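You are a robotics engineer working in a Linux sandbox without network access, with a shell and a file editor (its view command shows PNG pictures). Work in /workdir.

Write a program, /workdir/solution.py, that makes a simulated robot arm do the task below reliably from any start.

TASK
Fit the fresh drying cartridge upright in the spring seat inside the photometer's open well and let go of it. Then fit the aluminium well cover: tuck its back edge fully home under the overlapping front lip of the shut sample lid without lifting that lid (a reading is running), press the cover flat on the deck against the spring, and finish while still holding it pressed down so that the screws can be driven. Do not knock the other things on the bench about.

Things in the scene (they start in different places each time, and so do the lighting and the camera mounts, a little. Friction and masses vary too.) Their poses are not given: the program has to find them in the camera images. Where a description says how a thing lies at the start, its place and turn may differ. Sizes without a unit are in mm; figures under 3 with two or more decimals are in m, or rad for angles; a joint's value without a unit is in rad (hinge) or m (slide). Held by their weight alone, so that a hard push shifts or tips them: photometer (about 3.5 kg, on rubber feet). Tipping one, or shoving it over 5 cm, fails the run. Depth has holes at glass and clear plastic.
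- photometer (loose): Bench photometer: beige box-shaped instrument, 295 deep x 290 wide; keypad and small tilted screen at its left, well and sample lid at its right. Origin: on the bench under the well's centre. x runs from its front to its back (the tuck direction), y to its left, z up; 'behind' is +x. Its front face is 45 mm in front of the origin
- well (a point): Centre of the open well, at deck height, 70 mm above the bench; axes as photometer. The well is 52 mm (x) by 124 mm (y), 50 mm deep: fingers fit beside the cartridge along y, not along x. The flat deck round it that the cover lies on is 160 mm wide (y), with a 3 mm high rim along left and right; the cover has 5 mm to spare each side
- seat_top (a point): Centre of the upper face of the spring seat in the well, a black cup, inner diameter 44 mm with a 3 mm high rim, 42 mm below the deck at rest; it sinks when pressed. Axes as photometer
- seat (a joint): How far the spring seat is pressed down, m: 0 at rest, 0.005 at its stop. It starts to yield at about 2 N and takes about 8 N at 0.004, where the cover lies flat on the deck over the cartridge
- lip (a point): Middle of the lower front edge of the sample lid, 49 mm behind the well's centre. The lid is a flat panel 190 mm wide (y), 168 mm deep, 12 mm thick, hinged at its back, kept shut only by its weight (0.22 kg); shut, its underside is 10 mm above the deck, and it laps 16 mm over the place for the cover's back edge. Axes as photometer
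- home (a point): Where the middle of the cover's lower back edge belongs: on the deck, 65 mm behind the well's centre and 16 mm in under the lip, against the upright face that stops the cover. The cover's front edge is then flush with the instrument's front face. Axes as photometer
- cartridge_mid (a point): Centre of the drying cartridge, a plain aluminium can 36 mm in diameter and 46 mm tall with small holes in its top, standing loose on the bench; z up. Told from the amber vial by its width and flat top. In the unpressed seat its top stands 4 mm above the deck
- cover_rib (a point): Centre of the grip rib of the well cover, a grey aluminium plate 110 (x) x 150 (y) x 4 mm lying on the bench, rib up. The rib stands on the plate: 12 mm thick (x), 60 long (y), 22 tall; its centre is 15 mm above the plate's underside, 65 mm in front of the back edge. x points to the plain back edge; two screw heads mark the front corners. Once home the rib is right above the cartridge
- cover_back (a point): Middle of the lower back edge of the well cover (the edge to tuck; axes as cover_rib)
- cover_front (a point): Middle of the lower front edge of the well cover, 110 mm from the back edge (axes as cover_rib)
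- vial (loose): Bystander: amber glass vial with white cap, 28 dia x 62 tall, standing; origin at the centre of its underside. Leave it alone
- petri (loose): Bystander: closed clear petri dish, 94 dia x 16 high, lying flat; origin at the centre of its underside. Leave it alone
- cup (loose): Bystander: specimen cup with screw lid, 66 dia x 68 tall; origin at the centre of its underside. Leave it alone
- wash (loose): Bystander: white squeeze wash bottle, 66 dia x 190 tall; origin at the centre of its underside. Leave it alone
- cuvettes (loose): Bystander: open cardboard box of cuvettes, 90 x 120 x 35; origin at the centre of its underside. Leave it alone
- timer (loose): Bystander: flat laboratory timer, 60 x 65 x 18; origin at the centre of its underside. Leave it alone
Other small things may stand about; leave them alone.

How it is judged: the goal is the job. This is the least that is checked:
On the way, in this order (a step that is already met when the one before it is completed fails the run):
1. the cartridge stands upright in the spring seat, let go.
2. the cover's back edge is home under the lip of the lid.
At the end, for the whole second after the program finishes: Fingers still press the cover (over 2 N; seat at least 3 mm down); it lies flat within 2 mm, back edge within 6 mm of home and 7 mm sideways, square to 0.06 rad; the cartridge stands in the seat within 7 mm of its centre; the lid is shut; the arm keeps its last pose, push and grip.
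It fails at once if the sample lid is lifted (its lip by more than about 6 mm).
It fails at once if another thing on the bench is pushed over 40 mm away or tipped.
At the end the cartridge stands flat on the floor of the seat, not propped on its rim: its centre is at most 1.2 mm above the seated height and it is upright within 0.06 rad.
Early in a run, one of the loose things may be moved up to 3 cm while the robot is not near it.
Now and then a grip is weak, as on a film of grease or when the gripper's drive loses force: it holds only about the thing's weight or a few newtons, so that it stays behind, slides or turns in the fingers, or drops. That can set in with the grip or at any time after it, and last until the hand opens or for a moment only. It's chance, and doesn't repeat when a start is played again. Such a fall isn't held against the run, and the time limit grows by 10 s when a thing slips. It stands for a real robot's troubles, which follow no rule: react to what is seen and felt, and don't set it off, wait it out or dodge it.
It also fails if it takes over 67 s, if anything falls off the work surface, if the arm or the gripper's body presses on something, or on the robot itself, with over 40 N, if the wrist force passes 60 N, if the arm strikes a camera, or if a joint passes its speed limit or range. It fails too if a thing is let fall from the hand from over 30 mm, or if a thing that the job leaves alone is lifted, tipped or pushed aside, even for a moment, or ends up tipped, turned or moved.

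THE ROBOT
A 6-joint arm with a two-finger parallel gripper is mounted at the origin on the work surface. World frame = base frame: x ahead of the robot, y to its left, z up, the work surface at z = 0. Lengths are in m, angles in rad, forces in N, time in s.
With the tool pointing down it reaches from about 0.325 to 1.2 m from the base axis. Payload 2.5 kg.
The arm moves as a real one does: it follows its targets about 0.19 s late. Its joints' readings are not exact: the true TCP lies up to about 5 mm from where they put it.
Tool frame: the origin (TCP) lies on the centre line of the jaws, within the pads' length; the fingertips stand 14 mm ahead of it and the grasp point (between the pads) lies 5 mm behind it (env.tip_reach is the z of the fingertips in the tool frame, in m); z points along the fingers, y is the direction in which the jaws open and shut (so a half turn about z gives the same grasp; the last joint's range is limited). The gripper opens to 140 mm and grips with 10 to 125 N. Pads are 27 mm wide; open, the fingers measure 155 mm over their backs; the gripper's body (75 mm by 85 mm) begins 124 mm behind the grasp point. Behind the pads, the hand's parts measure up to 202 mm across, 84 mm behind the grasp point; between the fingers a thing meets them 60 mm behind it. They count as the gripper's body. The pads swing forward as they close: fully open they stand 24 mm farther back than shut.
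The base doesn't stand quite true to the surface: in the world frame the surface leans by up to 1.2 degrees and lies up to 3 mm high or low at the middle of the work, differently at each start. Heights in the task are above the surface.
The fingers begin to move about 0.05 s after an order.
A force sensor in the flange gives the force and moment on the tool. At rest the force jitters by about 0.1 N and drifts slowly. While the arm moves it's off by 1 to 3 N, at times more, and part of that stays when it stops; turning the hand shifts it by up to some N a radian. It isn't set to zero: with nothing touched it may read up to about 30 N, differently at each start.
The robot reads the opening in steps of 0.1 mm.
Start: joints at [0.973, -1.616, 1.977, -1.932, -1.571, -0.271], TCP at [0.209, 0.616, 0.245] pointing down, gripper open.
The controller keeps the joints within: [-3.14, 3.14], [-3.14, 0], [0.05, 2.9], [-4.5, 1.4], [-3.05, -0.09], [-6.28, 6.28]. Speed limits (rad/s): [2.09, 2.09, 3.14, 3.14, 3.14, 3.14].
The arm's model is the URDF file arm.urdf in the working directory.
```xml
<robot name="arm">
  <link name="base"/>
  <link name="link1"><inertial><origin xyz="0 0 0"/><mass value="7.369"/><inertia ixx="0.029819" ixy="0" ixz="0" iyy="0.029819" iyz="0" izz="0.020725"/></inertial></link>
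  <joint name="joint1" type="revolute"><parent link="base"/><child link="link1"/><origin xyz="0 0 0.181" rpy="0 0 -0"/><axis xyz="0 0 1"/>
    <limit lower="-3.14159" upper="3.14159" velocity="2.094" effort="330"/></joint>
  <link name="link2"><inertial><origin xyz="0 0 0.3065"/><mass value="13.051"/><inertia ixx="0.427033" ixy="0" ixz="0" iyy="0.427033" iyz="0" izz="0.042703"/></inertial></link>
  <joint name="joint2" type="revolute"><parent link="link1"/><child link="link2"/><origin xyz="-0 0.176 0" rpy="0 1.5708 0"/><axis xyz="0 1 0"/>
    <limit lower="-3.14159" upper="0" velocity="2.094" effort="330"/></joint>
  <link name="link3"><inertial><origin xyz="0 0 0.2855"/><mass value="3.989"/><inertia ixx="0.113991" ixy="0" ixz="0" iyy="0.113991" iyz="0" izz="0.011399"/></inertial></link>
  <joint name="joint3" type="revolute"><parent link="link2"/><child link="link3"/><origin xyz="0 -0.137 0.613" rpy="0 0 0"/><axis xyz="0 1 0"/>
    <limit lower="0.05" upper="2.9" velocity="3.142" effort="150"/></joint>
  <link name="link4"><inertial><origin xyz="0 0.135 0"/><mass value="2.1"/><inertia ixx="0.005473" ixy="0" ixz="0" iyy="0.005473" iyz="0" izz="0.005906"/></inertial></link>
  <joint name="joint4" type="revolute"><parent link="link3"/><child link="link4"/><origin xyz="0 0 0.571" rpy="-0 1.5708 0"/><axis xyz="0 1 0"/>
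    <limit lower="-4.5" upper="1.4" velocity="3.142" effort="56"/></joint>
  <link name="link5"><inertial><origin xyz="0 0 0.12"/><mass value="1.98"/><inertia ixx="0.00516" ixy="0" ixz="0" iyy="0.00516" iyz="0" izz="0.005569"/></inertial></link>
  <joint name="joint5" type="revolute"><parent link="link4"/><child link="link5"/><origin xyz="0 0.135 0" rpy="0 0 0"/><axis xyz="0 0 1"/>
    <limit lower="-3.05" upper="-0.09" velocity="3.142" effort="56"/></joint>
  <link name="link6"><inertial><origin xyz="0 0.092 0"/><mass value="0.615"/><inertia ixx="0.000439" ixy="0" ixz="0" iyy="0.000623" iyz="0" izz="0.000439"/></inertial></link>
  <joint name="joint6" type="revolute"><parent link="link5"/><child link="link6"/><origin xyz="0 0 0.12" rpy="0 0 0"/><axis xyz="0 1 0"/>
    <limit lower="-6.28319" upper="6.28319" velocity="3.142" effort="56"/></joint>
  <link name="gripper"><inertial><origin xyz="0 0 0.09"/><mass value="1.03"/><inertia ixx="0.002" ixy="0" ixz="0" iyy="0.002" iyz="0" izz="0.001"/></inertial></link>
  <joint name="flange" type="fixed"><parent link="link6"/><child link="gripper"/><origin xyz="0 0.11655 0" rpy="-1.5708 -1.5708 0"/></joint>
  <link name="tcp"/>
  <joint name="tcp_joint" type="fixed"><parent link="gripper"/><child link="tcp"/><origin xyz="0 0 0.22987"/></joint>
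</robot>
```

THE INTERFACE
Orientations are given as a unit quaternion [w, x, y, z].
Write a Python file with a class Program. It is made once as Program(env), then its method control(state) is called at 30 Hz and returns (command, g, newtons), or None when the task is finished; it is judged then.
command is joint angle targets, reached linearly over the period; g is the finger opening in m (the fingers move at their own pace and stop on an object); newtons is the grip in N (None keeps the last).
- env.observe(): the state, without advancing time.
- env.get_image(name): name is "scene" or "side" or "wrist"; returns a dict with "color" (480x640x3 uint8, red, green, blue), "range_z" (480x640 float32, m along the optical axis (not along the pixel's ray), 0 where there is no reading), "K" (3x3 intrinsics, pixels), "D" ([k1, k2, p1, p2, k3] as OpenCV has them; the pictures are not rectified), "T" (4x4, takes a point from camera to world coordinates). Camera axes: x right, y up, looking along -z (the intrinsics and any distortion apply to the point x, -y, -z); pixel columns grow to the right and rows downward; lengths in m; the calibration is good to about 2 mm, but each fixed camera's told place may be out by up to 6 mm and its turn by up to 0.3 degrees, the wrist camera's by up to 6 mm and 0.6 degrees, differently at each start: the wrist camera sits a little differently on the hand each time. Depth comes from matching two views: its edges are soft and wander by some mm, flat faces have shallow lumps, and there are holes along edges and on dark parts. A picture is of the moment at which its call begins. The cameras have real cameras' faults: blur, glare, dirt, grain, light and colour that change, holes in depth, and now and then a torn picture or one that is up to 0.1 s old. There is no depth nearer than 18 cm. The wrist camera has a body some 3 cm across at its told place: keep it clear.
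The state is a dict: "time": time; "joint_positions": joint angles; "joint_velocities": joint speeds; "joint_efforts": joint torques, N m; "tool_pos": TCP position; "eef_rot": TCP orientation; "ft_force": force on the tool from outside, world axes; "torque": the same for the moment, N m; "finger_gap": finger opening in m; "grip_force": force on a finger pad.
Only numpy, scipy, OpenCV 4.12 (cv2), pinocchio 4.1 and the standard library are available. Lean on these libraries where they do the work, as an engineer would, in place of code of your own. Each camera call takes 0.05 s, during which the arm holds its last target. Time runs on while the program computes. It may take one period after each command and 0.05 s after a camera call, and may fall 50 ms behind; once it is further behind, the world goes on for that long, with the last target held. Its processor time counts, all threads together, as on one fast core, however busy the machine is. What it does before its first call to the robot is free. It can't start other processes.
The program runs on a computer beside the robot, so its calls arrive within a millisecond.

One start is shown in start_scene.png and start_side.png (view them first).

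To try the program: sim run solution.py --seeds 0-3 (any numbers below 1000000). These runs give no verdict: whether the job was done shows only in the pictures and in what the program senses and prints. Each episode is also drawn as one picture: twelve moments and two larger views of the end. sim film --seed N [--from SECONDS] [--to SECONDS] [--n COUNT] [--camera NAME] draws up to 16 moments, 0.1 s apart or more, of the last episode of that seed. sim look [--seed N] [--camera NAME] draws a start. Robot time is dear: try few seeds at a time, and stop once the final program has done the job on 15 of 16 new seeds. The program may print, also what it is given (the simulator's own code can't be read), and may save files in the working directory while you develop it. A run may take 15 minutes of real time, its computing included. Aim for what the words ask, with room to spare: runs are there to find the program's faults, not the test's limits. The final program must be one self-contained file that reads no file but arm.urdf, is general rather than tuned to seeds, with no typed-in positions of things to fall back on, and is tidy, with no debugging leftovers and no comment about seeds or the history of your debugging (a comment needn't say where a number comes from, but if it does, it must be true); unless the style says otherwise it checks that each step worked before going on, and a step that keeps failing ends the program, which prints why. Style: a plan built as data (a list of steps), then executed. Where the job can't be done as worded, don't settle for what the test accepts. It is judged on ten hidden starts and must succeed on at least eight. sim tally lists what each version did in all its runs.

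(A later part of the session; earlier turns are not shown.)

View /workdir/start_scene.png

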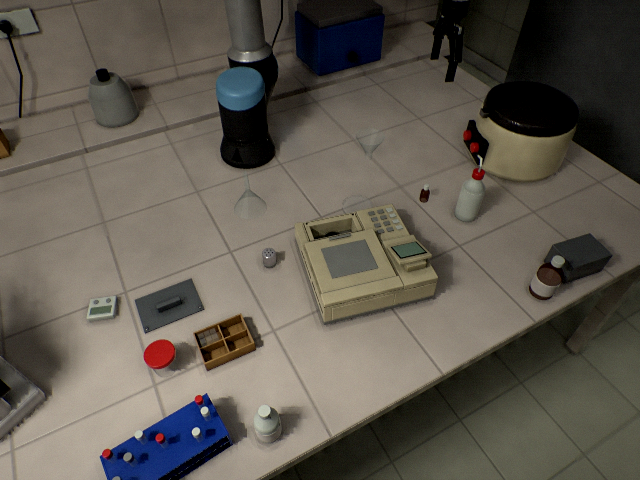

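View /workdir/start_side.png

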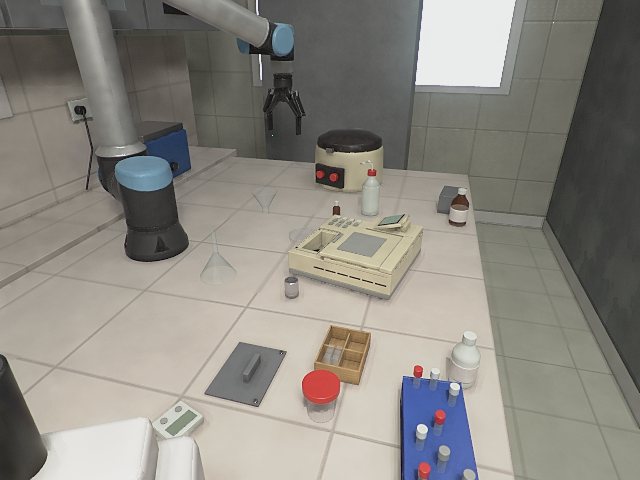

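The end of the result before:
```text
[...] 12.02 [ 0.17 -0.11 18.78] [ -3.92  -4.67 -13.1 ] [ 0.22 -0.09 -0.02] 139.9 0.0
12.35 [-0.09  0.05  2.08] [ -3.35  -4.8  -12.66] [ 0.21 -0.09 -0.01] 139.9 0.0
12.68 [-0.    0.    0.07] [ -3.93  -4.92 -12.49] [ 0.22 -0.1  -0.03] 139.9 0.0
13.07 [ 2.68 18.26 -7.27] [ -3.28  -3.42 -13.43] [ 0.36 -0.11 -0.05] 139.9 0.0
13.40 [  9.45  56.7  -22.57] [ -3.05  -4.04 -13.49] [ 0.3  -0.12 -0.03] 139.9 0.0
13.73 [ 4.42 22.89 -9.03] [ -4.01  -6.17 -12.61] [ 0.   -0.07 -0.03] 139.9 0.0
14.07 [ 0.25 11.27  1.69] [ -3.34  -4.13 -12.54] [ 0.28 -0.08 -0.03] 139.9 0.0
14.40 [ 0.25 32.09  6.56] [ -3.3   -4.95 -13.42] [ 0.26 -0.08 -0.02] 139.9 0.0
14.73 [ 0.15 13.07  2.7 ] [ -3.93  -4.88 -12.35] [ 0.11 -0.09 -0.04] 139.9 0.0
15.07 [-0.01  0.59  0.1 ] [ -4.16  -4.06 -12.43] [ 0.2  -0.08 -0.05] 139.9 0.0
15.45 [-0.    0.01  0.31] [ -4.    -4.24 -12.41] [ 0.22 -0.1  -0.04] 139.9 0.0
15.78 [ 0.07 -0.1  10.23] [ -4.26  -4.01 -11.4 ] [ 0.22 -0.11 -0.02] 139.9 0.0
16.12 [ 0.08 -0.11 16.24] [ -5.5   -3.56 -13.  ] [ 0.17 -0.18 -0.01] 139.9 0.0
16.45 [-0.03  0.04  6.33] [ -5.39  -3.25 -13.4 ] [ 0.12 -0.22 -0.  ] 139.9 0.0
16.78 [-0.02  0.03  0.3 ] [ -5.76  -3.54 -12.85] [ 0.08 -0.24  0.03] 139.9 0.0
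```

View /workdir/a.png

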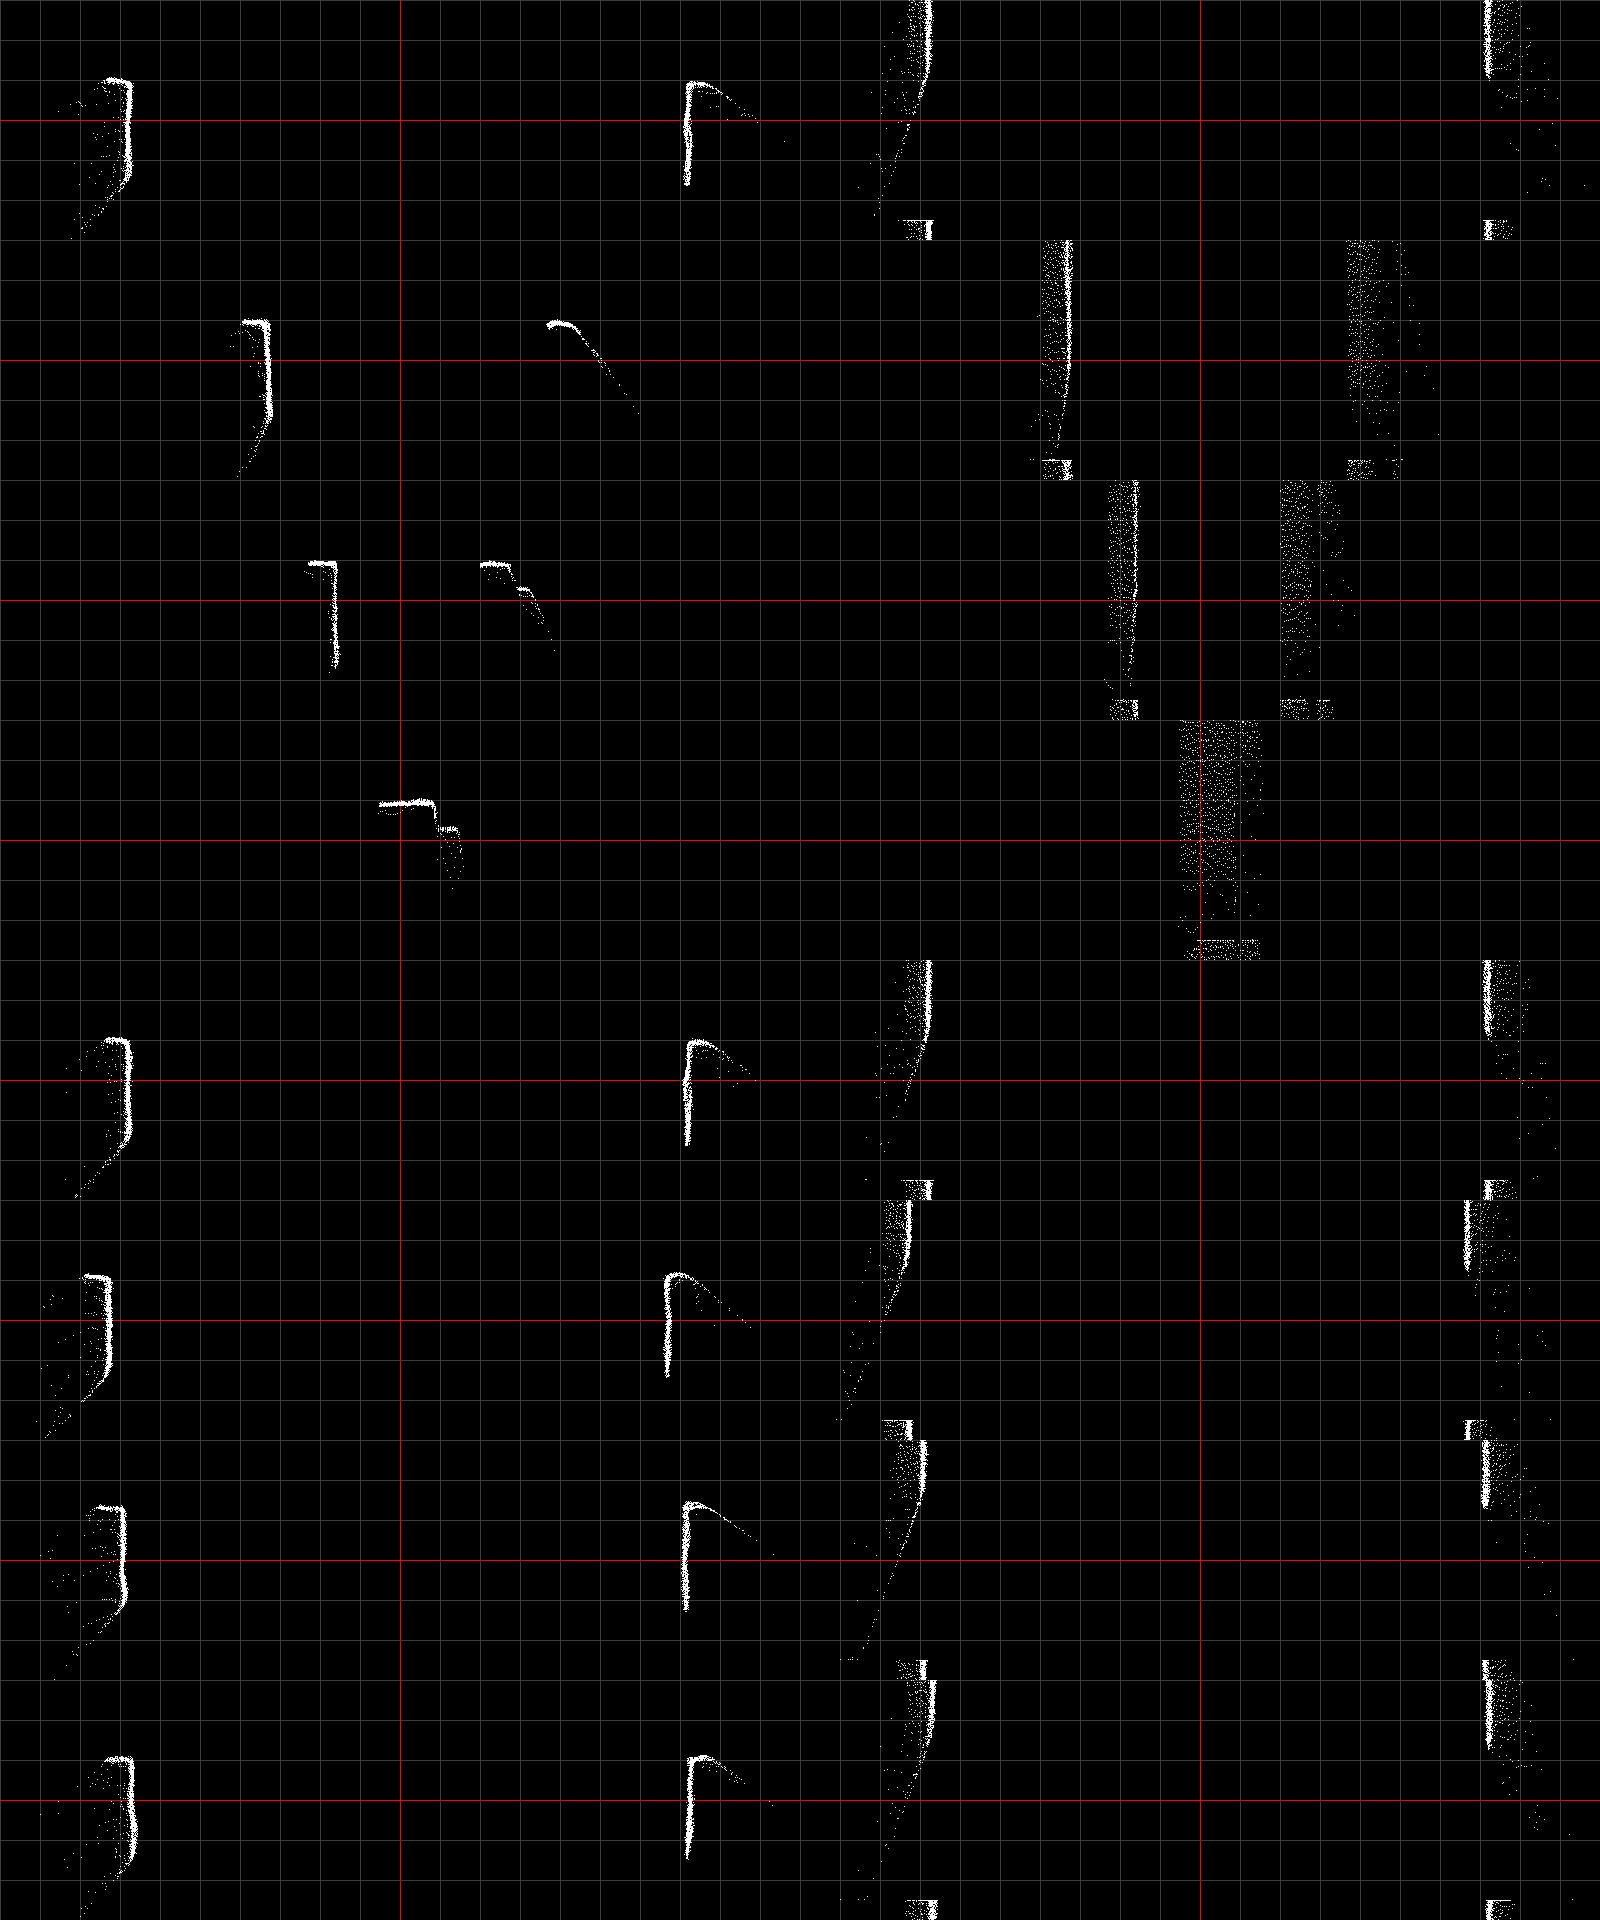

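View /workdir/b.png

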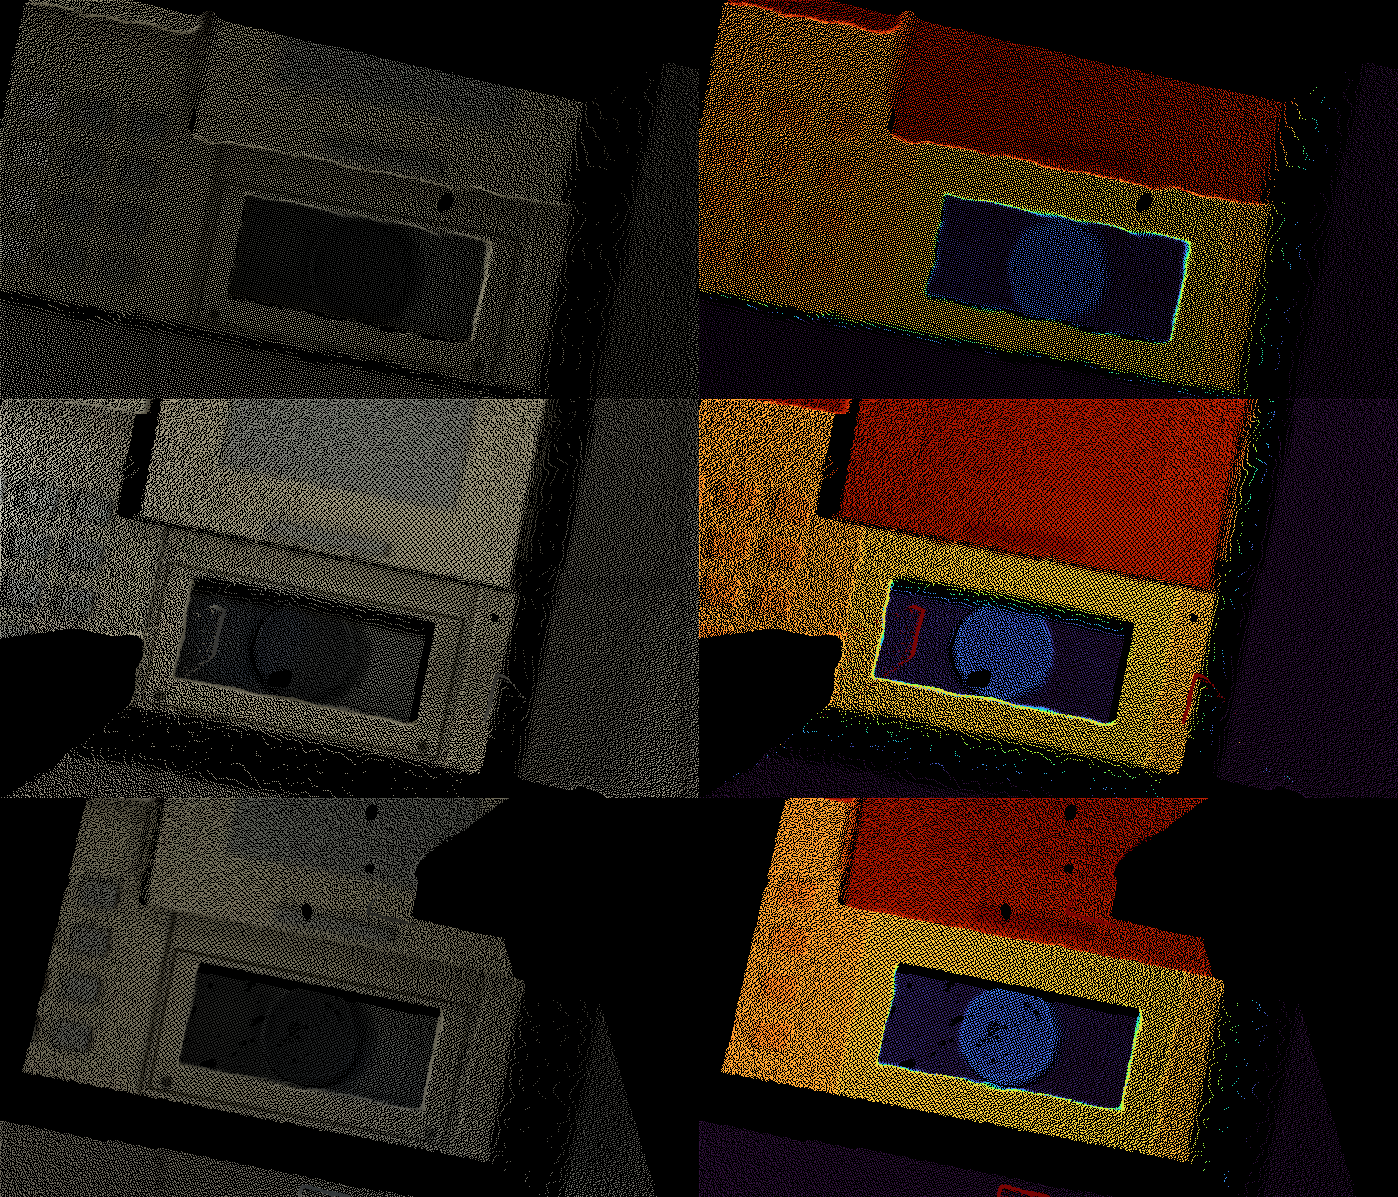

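```bash
cd /workdir; cat > part1.py <<'E'
"""Fit the drying cartridge and the well cover of a bench photometer.

The fixed cameras find the things roughly. The wrist camera, corrected against the finger pads,
measures them by fitting their known outlines to its depth picture. Every contact is made by force.
The job is the list PLAN at the end of the file, which Program executes.
"""
from collections import Counter, deque, namedtuple

import cv2
import numpy as np
import pinocchio as pin
from scipy import ndimage
from scipy.optimize import least_squares

MM = 1e-3
RATE = 30
UP = np.array([0.0, 0.0, 1.0])

# Photometer. Its frame is at the well's centre, at deck height.
DECK_HEIGHT = 70 * MM
WELL_X, WELL_Y = 26 * MM, 62 * MM
FRONT_X, LIP_X, HOME_X = -45 * MM, 49 * MM, 65 * MM
BODY_DEPTH, BODY_WIDTH = 295 * MM, 290 * MM
LID_Y, LID_TOP, DECK_RIM = 95 * MM, 22 * MM, 3 * MM
SEAT_Z = -42 * MM

# Cartridge. Its frame is at the centre of its top.
CAN_RADIUS, CAN_HEIGHT = 18 * MM, 46 * MM

# Cover. Its frame is under the rib's centre, on the plate's underside.
COVER_FRONT, COVER_BACK, COVER_Y, PLATE = -45 * MM, 65 * MM, 75 * MM, 4 * MM
RIB_THICK, RIB_LONG, RIB_TALL = 12 * MM, 60 * MM, 22 * MM

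# Hand.
FULL_GAP, PAD_WIDTH, TIP_SWING = 140 * MM, 27 * MM, 24 * MM


class StepFailed(Exception):
    """A step did not work. `resume` names the step to go back to, if not the plan's usual one."""

    def __init__(self, reason, resume=None):
        super().__init__(reason)
        self.resume = resume


# ---------------------------------------------------------------- geometry

def pose(x=0.0, y=0.0, z=0.0, roll=0.0, pitch=0.0, yaw=0.0):
    return pin.SE3(pin.rpy.rpyToMatrix(roll, pitch, yaw), np.array([x, y, z], float))


def pointing_down(x=0.0, y=0.0, z=0.0, yaw=0.0):
    """Tool pose with the wrist camera on the side that `yaw` points to."""
    return pose(x, y, z, roll=np.pi, yaw=yaw)


def shifted(frame, offset):
    return pin.SE3(frame.rotation, frame.translation + offset)


def to_world(frame, points):
    return points @ frame.rotation.T + frame.translation


def to_local(frame, points):
    return (points - frame.translation) @ frame.rotation


def yaw_of(frame):
    return np.arctan2(frame.rotation[1, 0], frame.rotation[0, 0])


def tilt_of(frame):
    return np.arccos(np.clip(frame.rotation[2, 2], -1, 1))


def wrap(angle):
    return (angle + np.pi) % (2 * np.pi) - np.pi


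def fit_plane(points, tolerances):
    """Frame of the plane near z = 0 that most points lie on, and the share of them that do."""
    design = np.c_[points[:, :2], np.ones(len(points))]
    coef = np.array([0.0, 0.0, np.median(points[:, 2])])
    for tolerance in tolerances:
        near = np.abs(design @ coef - points[:, 2]) < tolerance
        coef = np.linalg.lstsq(design[near], points[near, 2], rcond=None)[0]
    return pose(z=coef[2], roll=np.arctan(coef[1]), pitch=-np.arctan(coef[0])), near.mean()


# ---------------------------------------------------------------- depth pictures

class View:
    """One depth picture as points in the world, NaN where there is no reading."""
    rays = {}

    def __init__(self, image, correction=np.eye(4)):
        self.K, self.D = np.asarray(image["K"], float), np.asarray(image["D"], float)
        self.camera = pin.SE3(image["T"] @ correction)
        self.color = image["color"]
        depth = cv2.medianBlur(image["range_z"], 3)
        key = self.K.tobytes()
        if key not in self.rays:
            x, y = cv2.initInverseRectificationMap(self.K, self.D, None, np.eye(3), depth.shape[::-1], cv2.CV_32FC1)
            self.rays[key] = np.dstack([x, -y, -np.ones_like(x)])
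        self.points = cv2.transform(self.rays[key] * depth[..., None], self.camera.homogeneous[:3])
        self.points[depth == 0] = np.nan
        # Narrow holes are the shadows that edges cast; wide ones, like the hand's, say nothing.
        wide = cv2.morphologyEx((depth == 0).astype(np.uint8), cv2.MORPH_OPEN, np.ones((25, 25), np.uint8))
        self.blind = cv2.dilate(wide, np.ones((7, 7), np.uint8)) > 0

    def cloud(self, stride=1):
        points = self.points[::stride, ::stride].reshape(-1, 3)
        return points[np.isfinite(points[:, 2])].astype(float)

    def pixels(self, frame, points):
        """Rows and columns of points given in `frame`, and which of them are in the picture."""
        optical = to_local(self.camera, to_world(frame, points.reshape(-1, 3))) * [1, -1, -1]
        uv = cv2.projectPoints(optical, np.zeros(3), np.zeros(3), self.K, self.D)[0]
        uv = np.rint(uv).astype(int).reshape(*points.shape[:-1], 2)
        inside = np.clip(uv, 0, np.array(self.blind.shape[::-1]) - 1)
        return inside[..., 1], inside[..., 0], (inside == uv).all(-1)

    def probe(self, frame, points):
        """What is seen in the direction of each point (both in `frame`), and where the camera is blind."""
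        rows, cols, inside = self.pixels(frame, points)
        seen = to_local(frame, self.points[rows, cols])
        seen[~inside] = np.nan
        return seen, self.blind[rows, cols] | ~inside


Blob = namedtuple("Blob", "xy length width yaw top")


class HeightMap:
    """Greatest height in each cell of a square grid; a hole takes the lowest height around it."""

    def __init__(self, points, centre, half, cell):
        self.corner, self.cell = np.asarray(centre[:2]) - half, cell
        size = int(2 * half / cell)
        index = np.floor((points[:, :2] - self.corner) / cell).astype(int)
        inside = ((index >= 0) & (index < size)).all(1)
        z = np.full((size, size), -np.inf, np.float32)
        np.maximum.at(z, tuple(index[inside].T), points[inside, 2].astype(np.float32))
        for _ in range(4):
            hole = ~np.isfinite(z)
            z = np.where(hole, cv2.erode(np.where(hole, np.inf, z), np.ones((3, 3), np.uint8)), z)
        self.z = np.where(np.isfinite(z), z, 0).astype(np.float32)

    def xy(self, mask):
        return self.corner + (np.argwhere(mask) + 0.5) * self.cell

    def at(self, xy):
        index = np.clip(((xy - self.corner) / self.cell).astype(int), 0, len(self.z) - 1)
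        return self.z[index[..., 0], index[..., 1]]

    def relief(self, width):
        """Height above their surroundings of things narrower than `width`."""
        size = int(width / self.cell) | 1
        return cv2.morphologyEx(self.z, cv2.MORPH_TOPHAT, cv2.getStructuringElement(cv2.MORPH_ELLIPSE, (size, size)))

    def blobs(self, mask):
        """The connected parts of `mask`, as rectangles with `yaw` along their length."""
        labels, _ = ndimage.label(mask, np.ones((3, 3)))
        for label, box in enumerate(ndimage.find_objects(labels), 1):
            part = labels[box] == label
            if part.sum() < 6:
                continue
            centre, size, angle = cv2.minAreaRect((np.argwhere(part) + [box[0].start, box[1].start]).astype(np.int32))
            yield Blob(self.corner + (np.array(centre) + 0.5) * self.cell, max(size) * self.cell, min(size) * self.cell,
                       np.radians(angle + (90 if size[1] > size[0] else 0)), np.percentile(self.z[box][part], 80))


# ---------------------------------------------------------------- fitting known shapes

Shape = namedtuple("Shape", "faces rims")  # rows of (x, y, z) and of (x, y, z, outward x, outward y)


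def face(x0, x1, y0, y1, z, step=4 * MM):
    x, y = np.meshgrid(np.arange(x0, x1, step), np.arange(y0, y1, step))
    return np.c_[x.ravel(), y.ravel(), np.full(x.size, z)]


def rim_at_x(x, y0, y1, z, outward):
    return np.array([(x, y, z, outward, 0) for y in np.arange(y0 + 4 * MM, y1 - 4 * MM, 3 * MM)])


def rim_at_y(y, x0, x1, z, outward):
    return np.array([(x, y, z, 0, outward) for x in np.arange(x0 + 4 * MM, x1 - 4 * MM, 3 * MM)])


def photometer_shape(well_open):
    faces = [face(LIP_X + 25 * MM, LIP_X + 120 * MM, -85 * MM, 85 * MM, LID_TOP, 8 * MM)]
    rims = [rim_at_x(LIP_X, -LID_Y, LID_Y, LID_TOP, -1),
            rim_at_y(LID_Y, LIP_X, LIP_X + 60 * MM, LID_TOP, 1),
            rim_at_y(-LID_Y, LIP_X, LIP_X + 60 * MM, LID_TOP, -1),
            rim_at_x(FRONT_X, LID_Y, BODY_WIDTH - LID_Y, DECK_RIM, -1)]
    if well_open:
        faces += [face(FRONT_X + 4 * MM, -WELL_X - 3 * MM, -72 * MM, 72 * MM, 0),
                  face(WELL_X + 4 * MM, LIP_X - 8 * MM, -72 * MM, 72 * MM, 0)]
        for side in (1, -1):
            rims += [rim_at_x(side * WELL_X, -WELL_Y, WELL_Y, 0, -side),
                     rim_at_y(side * WELL_Y, -WELL_X, WELL_X, 0, -side)]
    return Shape(np.vstack(faces), np.vstack(rims))


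def cover_shape():
    plate = face(COVER_FRONT + 6 * MM, COVER_BACK - 20 * MM, -68 * MM, 68 * MM, PLATE)
    clear_of_rib = (np.abs(plate[:, 0]) > 18 * MM) | (np.abs(plate[:, 1]) > 42 * MM)
    rims = [rim_at_x(COVER_FRONT, -COVER_Y, COVER_Y, PLATE, -1), rim_at_x(COVER_BACK, -COVER_Y, COVER_Y, PLATE, 1)]
    rims += [rim_at_y(side * COVER_Y, COVER_FRONT, COVER_BACK, PLATE, side) for side in (1, -1)]
    return Shape(plate[clear_of_rib], np.vstack(rims))


def can_shape():
    top = face(-CAN_RADIUS, CAN_RADIUS, -CAN_RADIUS, CAN_RADIUS, 0, 1.5 * MM)
    angle = np.linspace(0, 2 * np.pi, 48, endpoint=False)
    outward = np.c_[np.cos(angle), np.sin(angle)]
    return Shape(top[np.hypot(top[:, 0], top[:, 1]) < CAN_RADIUS - 4 * MM],
                 np.c_[CAN_RADIUS * outward, np.zeros(len(angle)), outward])


OPEN_PHOTOMETER, COVERED_PHOTOMETER = photometer_shape(True), photometer_shape(False)
COVER, CAN = cover_shape(), can_shape()


def rim_offsets(view, frame, rims, reach):
    """The rim points that are seen within `reach` of their places, and how far outward each one lies."""
    step, run = 0.5 * MM, 5
    scan = np.arange(-reach - run * step, reach + run * step, step)
    outward = np.c_[rims[:, 3:], np.zeros(len(rims))]
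    seen, blind = view.probe(frame, rims[:, None, :3] + scan[:, None] * outward[:, None])
    height = seen[..., 2] - rims[:, 2:3]
    on = np.abs(height) < 2 * MM
    off = ~on & ~blind & ~(height > 0)
    windows = np.lib.stride_tricks.sliding_window_view
    score = windows(on, run, 1).sum(-1)[:, :-run] + windows(off, run, 1).sum(-1)[:, run:]
    offset = scan[run:len(scan) - run + 1] - step / 2
    best = np.argmax(score - np.abs(offset) / reach / 2, 1)
    found = score[np.arange(len(rims)), best] >= 2 * run - 1
    return rims[found], offset[best[found]]


def fit_shape(view, frame, shape, reaches=(12 * MM, 5 * MM, 4 * MM)):
    """Refine `frame` so that the shape's top faces and their rims lie where the camera sees them.

    Returns the frame and the share of the rim that matches, which is 0 if the shape is not there.
    """
    for reach in reaches:
        seen, _ = view.probe(frame, shape.faces)
        seen[:, 2] -= shape.faces[:, 2]
        seen = seen[np.abs(seen[:, 2]) < reach + 3 * MM]
        if len(seen) < 40:
            return frame, 0.0
        plane, flat_share = fit_plane(seen, (6 * MM, 3 * MM, 1.5 * MM, 1.2 * MM))
        frame = frame * plane
        rims, offset = rim_offsets(view, frame, shape.rims, reach)
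        if len(rims) < 12:
            return frame, 0.0
        x, y, _, nx, ny = rims.T
        # Unknowns in mm: shift in x and y, turn at 100 mm, and the growth of the outline by soft edges.
        design = np.vstack([np.c_[nx, ny, (x * ny - y * nx) / 0.1, np.ones(len(x))], np.diag([0.1, 0.1, 0.1, 1.0])])
        target = np.r_[offset / MM, np.zeros(4)]
        fit = least_squares(lambda u: design @ u - target, np.linalg.lstsq(design, target, rcond=None)[0],
                            lambda u: design.copy(), loss="cauchy", f_scale=max(1.0, reach / MM / 5), max_nfev=20)
        frame = frame * pose(fit.x[0] * MM, fit.x[1] * MM, yaw=fit.x[2] * MM / 0.1)
    matched = rims[np.abs(fit.fun[:-4]) < 1.5, 3:]
    pinned_both_ways = np.linalg.eigvalsh(matched.T @ matched)[0] > 4
    if flat_share < 0.6 or not pinned_both_ways or abs(fit.x[3]) > 2:
        return frame, 0.0
    return frame, len(matched) / len(shape.rims)


# ---------------------------------------------------------------- finding things

def pad_offset(view, tool, tip_reach):
    """Where the wide open pads are seen less where they are, in the tool frame; None if they are not seen."""
    points = to_local(tool, view.cloud())
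    tip_z = tip_reach - TIP_SWING
    points = points[(np.abs(points[:, 0]) < 25 * MM) & (points[:, 2] < tip_z + 15 * MM)]
    corners = []
    for side in (1, -1):
        pad = points[np.abs(side * points[:, 1] - FULL_GAP / 2) < 18 * MM] * [1, side, 1]
        shaft = pad[pad[:, 2] < tip_z - 10 * MM]
        if len(shaft) < 150:
            return None
        inner = np.median(shaft[shaft[:, 0] < np.percentile(shaft[:, 0], 95) - 4 * MM, 1])
        flank = np.abs(shaft[:, 1] - inner - 4 * MM) < 2 * MM
        if flank.sum() < 20:
            return None
        front = np.median(shaft[flank, 0])
        on_pad = (np.abs(pad[:, 1] - inner - 2.5 * MM) < 4 * MM) & (pad[:, 0] > front - 2 * MM)
        corners.append((front, side * inner, np.percentile(pad[on_pad, 2], 98)))
    if abs(corners[0][1] - corners[1][1] - FULL_GAP) > 4 * MM:
        return None
    return np.mean(corners, 0) - [PAD_WIDTH / 2, 0, tip_z]


def survey_map(views):
    """The bench's frame and the heights above it, from the fixed cameras."""
    clouds, planes = [], []
    for view in views:
        points = view.cloud()
        radius = np.hypot(points[:, 0], points[:, 1])
        points = points[(radius > 0.25) & (radius < 1.25) & (points[:, 0] > 0.1) & (points[:, 2] > -0.04)]
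        plane, _ = fit_plane(points[points[:, 2] < 0.03][::15], (15 * MM, 8 * MM, 5 * MM, 4 * MM))
        clouds.append(to_local(plane, points))
        planes.append(plane)
    points = np.vstack(clouds)
    return pin.SE3.Interpolate(*planes, 0.5), HeightMap(points[points[:, 2] < 0.23], (0.5, 0.0), 0.8, 4 * MM)


def rough_photometer(heights):
    """The well's pose on the map, from the instrument's outline and the step up from deck to lid."""
    body = cv2.morphologyEx((heights.z > DECK_HEIGHT - 12 * MM).astype(np.uint8), cv2.MORPH_CLOSE, np.ones((3, 3)))
    body = cv2.morphologyEx(ndimage.binary_fill_holes(body).astype(np.uint8), cv2.MORPH_OPEN,
                            cv2.getStructuringElement(cv2.MORPH_ELLIPSE, (9, 9)))
    deck = face(FRONT_X + 8 * MM, LIP_X - 8 * MM, LID_Y, BODY_WIDTH - LID_Y - 15 * MM, DECK_RIM, 8 * MM)
    lid = face(LIP_X + 10 * MM, LIP_X + 160 * MM, -80 * MM, 80 * MM, LID_TOP, 12 * MM)
    model = np.vstack([deck, lid])
    best, least = None, 8 * MM
    for blob in heights.blobs(body):
        if abs(blob.length - BODY_DEPTH) > 50 * MM or abs(blob.width - BODY_WIDTH) > 50 * MM:
            continue
        for quarter in range(4):
            well = (pose(*blob.xy, DECK_HEIGHT, yaw=blob.yaw + quarter * np.pi / 2)
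                    * pose(-BODY_DEPTH / 2 - FRONT_X, LID_Y - BODY_WIDTH / 2))
            expected = to_world(well, model)
            misfit = np.minimum(np.abs(heights.at(expected[:, :2]) - expected[:, 2]), 20 * MM).mean()
            if misfit < least:
                best, least = well, misfit
    return best


def rough_cans(heights):
    """Places on the map where the cartridge may stand, the likeliest first."""
    def misfit(blob):
        return abs(blob.top - CAN_HEIGHT) + abs(blob.width - 2 * CAN_RADIUS) / 2 + abs(blob.length - 2 * CAN_RADIUS) / 4
    blobs = [b for b in heights.blobs(heights.z > 0.7 * CAN_HEIGHT) if misfit(b) < 30 * MM]
    return [np.r_[b.xy, CAN_HEIGHT] for b in sorted(blobs, key=misfit)]


def rough_ribs(heights):
    """Places on the map where the cover's rib may be, the likeliest first."""
    def misfit(blob):
        around = to_world(pose(*blob.xy, yaw=blob.yaw + np.pi / 2), COVER.faces)
        return (abs(blob.top - PLATE - RIB_TALL) + abs(blob.width - RIB_THICK) / 2 + abs(blob.length - RIB_LONG) / 3
                + 2 * abs(np.median(heights.at(around[:, :2])) - PLATE))
    blobs = [b for b in heights.blobs(heights.z > PLATE + RIB_TALL / 2) if misfit(b) < 35 * MM]
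    return [np.r_[b.xy, PLATE + RIB_TALL] for b in sorted(blobs, key=misfit)]


def find_well(view, guess):
    """The photometer's frame, starting from the opening of well size that is nearest to the guess."""
    points = to_local(guess, view.cloud(2))
    heights = HeightMap(points, (0, 0), 0.16, 2.5 * MM)
    sunken = cv2.morphologyEx((heights.z < -15 * MM).astype(np.uint8), cv2.MORPH_OPEN, np.ones((3, 3)))
    starts = [guess * pose(*b.xy, yaw=wrap(2 * b.yaw - np.pi) / 2) for b in heights.blobs(sunken)
              if abs(b.length - 2 * WELL_Y) < 15 * MM and abs(b.width - 2 * WELL_X) < 15 * MM]
    for start in starts + [guess]:
        frame, match = fit_shape(view, start, OPEN_PHOTOMETER)
        if match > 0.4:
            return frame
    return None


def find_standing_can(view, heights):
    for blob in heights.blobs(heights.relief(60 * MM) > 0.7 * CAN_HEIGHT):
        if abs(blob.length - 2 * CAN_RADIUS) < 10 * MM and abs(blob.width - 2 * CAN_RADIUS) < 10 * MM:
            frame, match = fit_shape(view, pose(*blob.xy, blob.top), CAN, (7 * MM, 4 * MM))
            if match > 0.6:
                return frame
    return None


def find_cover(view, heights):
    for blob in heights.blobs(heights.relief(26 * MM) > 0.6 * RIB_TALL):
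        if abs(blob.length - RIB_LONG) < 12 * MM and abs(blob.width - RIB_THICK) < 8 * MM:
            fits = [fit_shape(view, pose(*blob.xy, blob.top - RIB_TALL - PLATE, yaw=blob.yaw + turn), COVER,
                              (9 * MM, 6 * MM, 4 * MM)) for turn in (np.pi / 2, -np.pi / 2)]
            frame, match = max(fits, key=lambda fit: fit[1])
            if match > 0.45:
                return frame
    return None
E
cat > t3.py <<'E'
from part1 import *
import pickle,glob,time
np.set_printoptions(precision=1,suppress=True)
def toolof(st): q=st['eef_rot']; return pin.SE3(pin.Quaternion(*q).matrix(),st['tool_pos'])
def show(f): return None if f is None else (f.translation*1000,np.degrees(pin.rpy.matrixToRpy(f.rotation)).round(2).tolist())
for i,f in enumerate(sorted(glob.glob('data/start*'))):
    e=pickle.load(open(f,'rb'))
    for k in (0,1):
        t=time.process_time()
        print('pad',pad_offset(View(e['wrist'][k]),toolof(e['st']),.014)*1000)
        b,h=survey_map([View(e[n][k]) for n in ('scene','side')])
        w=rough_photometer(h)
        print(show(b*w),np.array(rough_cans(h))*1000,np.array(rough_ribs(h))*1000,time.process_time()-t)
    if i==0: W=b*w
d=pickle.load(open('data/ex1.pkl','rb'))
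off=pad_offset(View(d['well0']),toolof(d['well0']['st']),.014)
E=toolof(d['well0']['st']).inverse()*pin.SE3(d['well0']['T']); C=(E.inverse()*pose(*-off)*E).homogeneous
print(show(E))
for k in d:
    if k=='log': continue
    t=time.process_time()
    v=View(d[k],C); print(k,pad_offset(View(d[k]),toolof(d[k]['st']),.014))
    if k[:4] in('well','over'):
        w=find_well(v,W); print('  well',show(w),fit_shape(v,w,OPEN_PHOTOMETER)[1],show(fit_shape(v,w,COVERED_PHOTOMETER)[0]))
        r,o=rim_offsets(v,w,OPEN_PHOTOMETER.rims,.004)
        keys=[(a[3],a[4],round(1000*(a[0] if a[3] else a[1]))) for a in r]
        print('   ',[(tuple(map(int,kk)),keys.count(kk),round(float(np.median(o[[q==kk for q in keys]]))*1000,1)) for kk in sorted(set(keys))])
        s,_=v.probe(w,face(-.04,.04,.083,.1,.003)); print('rim z',np.nanmedian(s[:,2])*1000)
    h=HeightMap(v.cloud(2),d[k]['st']['tool_pos'],.2,.002)
    print('  can',show(find_standing_can(v,h)),'cover',show(find_cover(v,h)),time.process_time()-t)
E
python3 t3.py; python3 -c "import numpy;print(numpy.__version__)"
```

```text
pad [-3.8  2.  -1. ]
(array([622.8,  32.2,  70.9]), [0.96, -0.06, -12.09]) [[ 483.  -121.    46. ]
 [ 493.   383.    46. ]
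 [ 730.4 -341.2   46. ]
 [ 906.  -378.    46. ]] [[ 868.9 -332.3   26. ]
 [ 466.3 -400.    26. ]
 [ 470.5  -69.7   26. ]
 [ 725.6 -202.8   26. ]
 [ 486.2  609.4   26. ]
 [ 449.9 -102.5   26. ]
 [ 953.9 -240.6   26. ]
 [ 571.   601.    26. ]] 0.9190244000000001
pad [-4.   2.1  1.3]
(array([626.8,  29. ,  70.8]), [0.95, -0.03, -12.41]) [[ 484.9 -120.8   46. ]
 [ 492.6  392.4   46. ]
 [ 886.  -380.    46. ]
 [ 730.  -338.    46. ]
 [ 910.8 -405.6   46. ]] [[ 467.2 -395.6   26. ]
 [ 828.   604.    26. ]
 [ 657.2 -372.4   26. ]
 [ 542.  -618.    26. ]
 [ 253.4 -618.9   26. ]
 [ 547.   507.    26. ]
 [ 886.6 -377.6   26. ]
 [ 917.7 -394.1   26. ]
 [ 832.   580.    26. ]] 0.40698251799999996
pad [-2.4 -2.8 -0.9]
(array([591.7,  52.2,  65.7]), [0.23, 0.95, 13.57]) [[ 549.7  424.5   46. ]
 [ 452.  -150.    46. ]
 [ 491.2  173.8   46. ]
 [ 508.   128.    46. ]
 [ 746.  -368.    46. ]
 [ 789.  -345.    46. ]] [[ 548.2 -276.9   26. ]
 [ 503.4  109.1   26. ]
 [ 428.9  -97.4   26. ]
 [ 471.6  211.2   26. ]
 [ 393.  -585.    26. ]
 [ 488.4  169.2   26. ]
 [ 545.7 -648.8   26. ]
 [ 844.   712.    26. ]
 [ 868.  -356.    26. ]
 [ 584.  -480.    26. ]
 [ 840.  -376.    26. ]] 0.4116742000000002
pad [-2.3 -2.9 -2.4]
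(array([591.9,  53. ,  65.5]), [0.21, 0.96, 13.14]) [[ 548.4  424.2   46. ]
 [ 543.   -29.    46. ]
 [ 456.  -154.    46. ]
 [ 753.1 -364.4   46. ]] [[ 642.7 -405.7   26. ]
 [ 550.8 -274.2   26. ]
 [ 471.2  200.4   26. ]
 [ 486.9  173.4   26. ]
 [ 724.  -220.    26. ]
 [ 604.  -516.    26. ]] 0.41499065
pad [-0.4  1.1 -5.5]
(array([608.5, -12.1,  63.3]), [0.13, -1.17, 2.94]) [[ 554.8  293.6   46. ]
 [ 413.   -89.    46. ]
 [ 666.8  230.4   46. ]
 [ 801.  -391.    46. ]
 [ 552.   -94.    46. ]
 [ 726.  -344.    46. ]
 [ 596.   208.    46. ]
 [ 878.  -396.    46. ]] [[ 476.8 -314.2   26. ]
 [ 830.   612.    26. ]
 [ 515.   129.    26. ]
 [ 593.2 -505.6   26. ]
 [ 518.    54.    26. ]
 [ 671.  -419.6   26. ]
 [ 515.   455.    26. ]
 [ 842.4  683.2   26. ]
 [ 545.   529.    26. ]
 [ 526.   560.    26. ]
 [ 802.4 -383.4   26. ]
 [ 834.  -344.    26. ]
 [ 414.   604.    26. ]
 [ 242.   768.    26. ]] 0.3922535319999998
pad [ 0.   1.1 -2.1]
(array([610.1, -17.6,  63.4]), [0.12, -1.19, 3.37]) [[ 560.   292.    46. ]
 [ 416.   -86.    46. ]
 [ 725.5 -344.1   46. ]] [[ 477.7 -316.7   26. ]
 [ 922.  -464.    26. ]
 [ 600.3 -519.5   26. ]
 [ 866.  -338.    26. ]
 [ 528.   -28.    26. ]
 [ 514.    44.    26. ]
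 [ 832.   568.    26. ]
 [ 596.7 -499.    26. ]
 [ 524.   -14.    26. ]
 [ 382.   -82.    26. ]
 [ 527.2  -85.6   26. ]
 [ 548.5 -643.7   26. ]
 [ 944.  -252.    26. ]
 [ 526.  -612.    26. ]] 0.4129072090000001
pad [-3.1  2.8 -4.1]
(array([575.8, 124.9,  78. ]), [0.72, 0.41, -13.39]) [[ 433.3  399.2   46. ]
 [ 442.   -66.    46. ]
 [ 624.6  360.6   46. ]
 [ 904.  -388.    46. ]] [[ 434.4 -325.3   26. ]
 [ 604.  -396.    26. ]
 [ 576.   610.    26. ]
 [ 910.  -428.    26. ]
 [ 881.8 -379.2   26. ]] 0.4084364169999999
pad [-3.   2.7 -1.9]
(array([582.8, 126. ,  77.9]), [0.71, 0.41, -13.49]) [[ 440.   392.    46. ]
 [ 442.   -64.    46. ]
 [ 794.  -560.    46. ]
 [ 696.  -394.    46. ]
 [ 545.7 -481.5   46. ]] [[ 433.7 -324.5   26. ]
 [ 564.   494.    26. ]
 [ 834.   590.    26. ]
 [ 847.   695.    26. ]
 [ 778.  -426.    26. ]
 [ 423.2    1.6   26. ]
 [  82.  -550.    26. ]
 [ 836.  -362.    26. ]
 [ 546.  -630.    26. ]
 [ 789.4 -561.8   26. ]] 0.35254024499999925
(array([  66.1,   11.3, -209.8]), [168.53, -0.04, 90.0])
over [-0.  0.  0.]
  well (array([629.7,  22.1,  72.8]), [0.46, -0.33, -11.04]) 0.885593220338983 (array([629.5,  21.3,  70.2]), [0.47, -2.09, -10.51])
    [((-1, 0, -45), 30, -2.0), ((-1, 0, 26), 39, -1.2), ((-1, 0, 49), 61, -1.7), ((0, -1, -95), 17, -2.7), ((0, -1, 62), 15, -0.7), ((0, 1, -62), 15, -1.2), ((0, 1, 95), 18, -2.2), ((1, 0, -26), 39, -1.7)]
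rim z 3.019258485684473
  can None cover None 0.36664211999999985
well0 [-0.  0.  0.]
  well (array([639.8,  48.2,  72.9]), [0.63, -0.39, -10.9]) 0.8135593220338984 (array([639. ,  48.3,  72.4]), [0.55, -0.69, -10.67])
    [((-1, 0, 26), 39, -0.7), ((-1, 0, 49), 61, -0.7), ((0, -1, -95), 18, -1.7), ((0, -1, 62), 15, 0.3), ((0, 1, -62), 15, 0.8), ((0, 1, 95), 18, -1.2), ((1, 0, -26), 39, -0.7)]
rim z 2.9218703289897863
  can None cover None 0.36515388000000026
well1 None
  well (array([639.7,  48.2,  72.8]), [0.55, -0.45, -11.04]) 0.6949152542372882 (array([639.1,  48.6,  72.5]), [0.57, -0.61, -10.91])
    [((-1, 0, 26), 39, -0.2), ((-1, 0, 49), 61, -0.7), ((0, -1, -95), 18, -2.2), ((0, -1, 62), 12, 0.8), ((0, 1, -62), 11, 0.8), ((0, 1, 95), 18, -0.7), ((1, 0, -26), 22, -0.7)]
rim z 2.9987519241724225
  can None cover None 0.36646916300000054
well2 None
  well (array([639.8,  48. ,  72.7]), [0.57, -0.56, -10.71]) 0.673728813559322 (array([638.9,  48.3,  72.4]), [0.51, -0.7, -10.55])
    [((-1, 0, -45), 9, 0.3), ((-1, 0, 26), 39, -0.2), ((-1, 0, 49), 61, -0.7), ((0, -1, -95), 18, -1.7), ((0, -1, 62), 15, 0.8), ((0, 1, -62), 15, 0.8), ((0, 1, 95), 18, -1.2), ((1, 0, -26), 4, 0.0)]
rim z 3.130631085148281
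  can None cover None 0.39480879899999977
well3 None
  well (array([639.7,  48.3,  72.8]), [0.57, -0.45, -10.88]) 0.75 (array([639.1,  48.4,  72.6]), [0.57, -0.58, -10.73])
    [((-1, 0, -45), 22, -0.7), ((-1, 0, 26), 39, -1.2), ((-1, 0, 49), 61, -0.7), ((0, -1, -95), 18, -1.5), ((0, -1, 62), 15, 0.8), ((0, 1, -62), 15, 0.8), ((0, 1, 95), 18, -1.2), ((1, 0, -26), 9, -0.7)]
rim z 2.950284451940217
  can None cover None 0.37987481600000006
well90 [-0.  0.  0.]
  well (array([639.6,  49. ,  73. ]), [0.63, -0.65, -11.14]) 0.7923728813559322 (array([640.2,  47.1,  73.4]), [0.39, -0.55, -10.62])
    [((-1, 0, -45), 14, 0.0), ((-1, 0, 26), 39, 0.3), ((-1, 0, 49), 60, -0.7), ((0, -1, 62), 15, -0.7), ((0, 1, -62), 15, 0.3), ((0, 1, 95), 18, -0.7), ((1, 0, -26), 39, 0.3)]
rim z 3.011190902012475
  can None cover None 0.35210840600000015
cart0 [-0.  0. -0.]
  can (array([ 488.7, -124.6,   45.4]), [1.02, -0.7, 0.01]) cover None 0.1563570599999995
cart1 [-0.  0. -0.]
  can (array([ 488.7, -124.9,   45.4]), [0.59, 0.48, 0.0]) cover None 0.1431769850000002
cov0 [-0.  0.  0.]
  can None cover (array([ 469.6, -402.6,   -4.2]), [-0.55, -0.04, 158.09]) 0.22413359799999988
cov1 [-0.  0. -0.]
  can None cover (array([ 469.6, -401.9,   -4.3]), [-0.62, -0.26, 158.04]) 0.2177741520000005
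2.3.5
```

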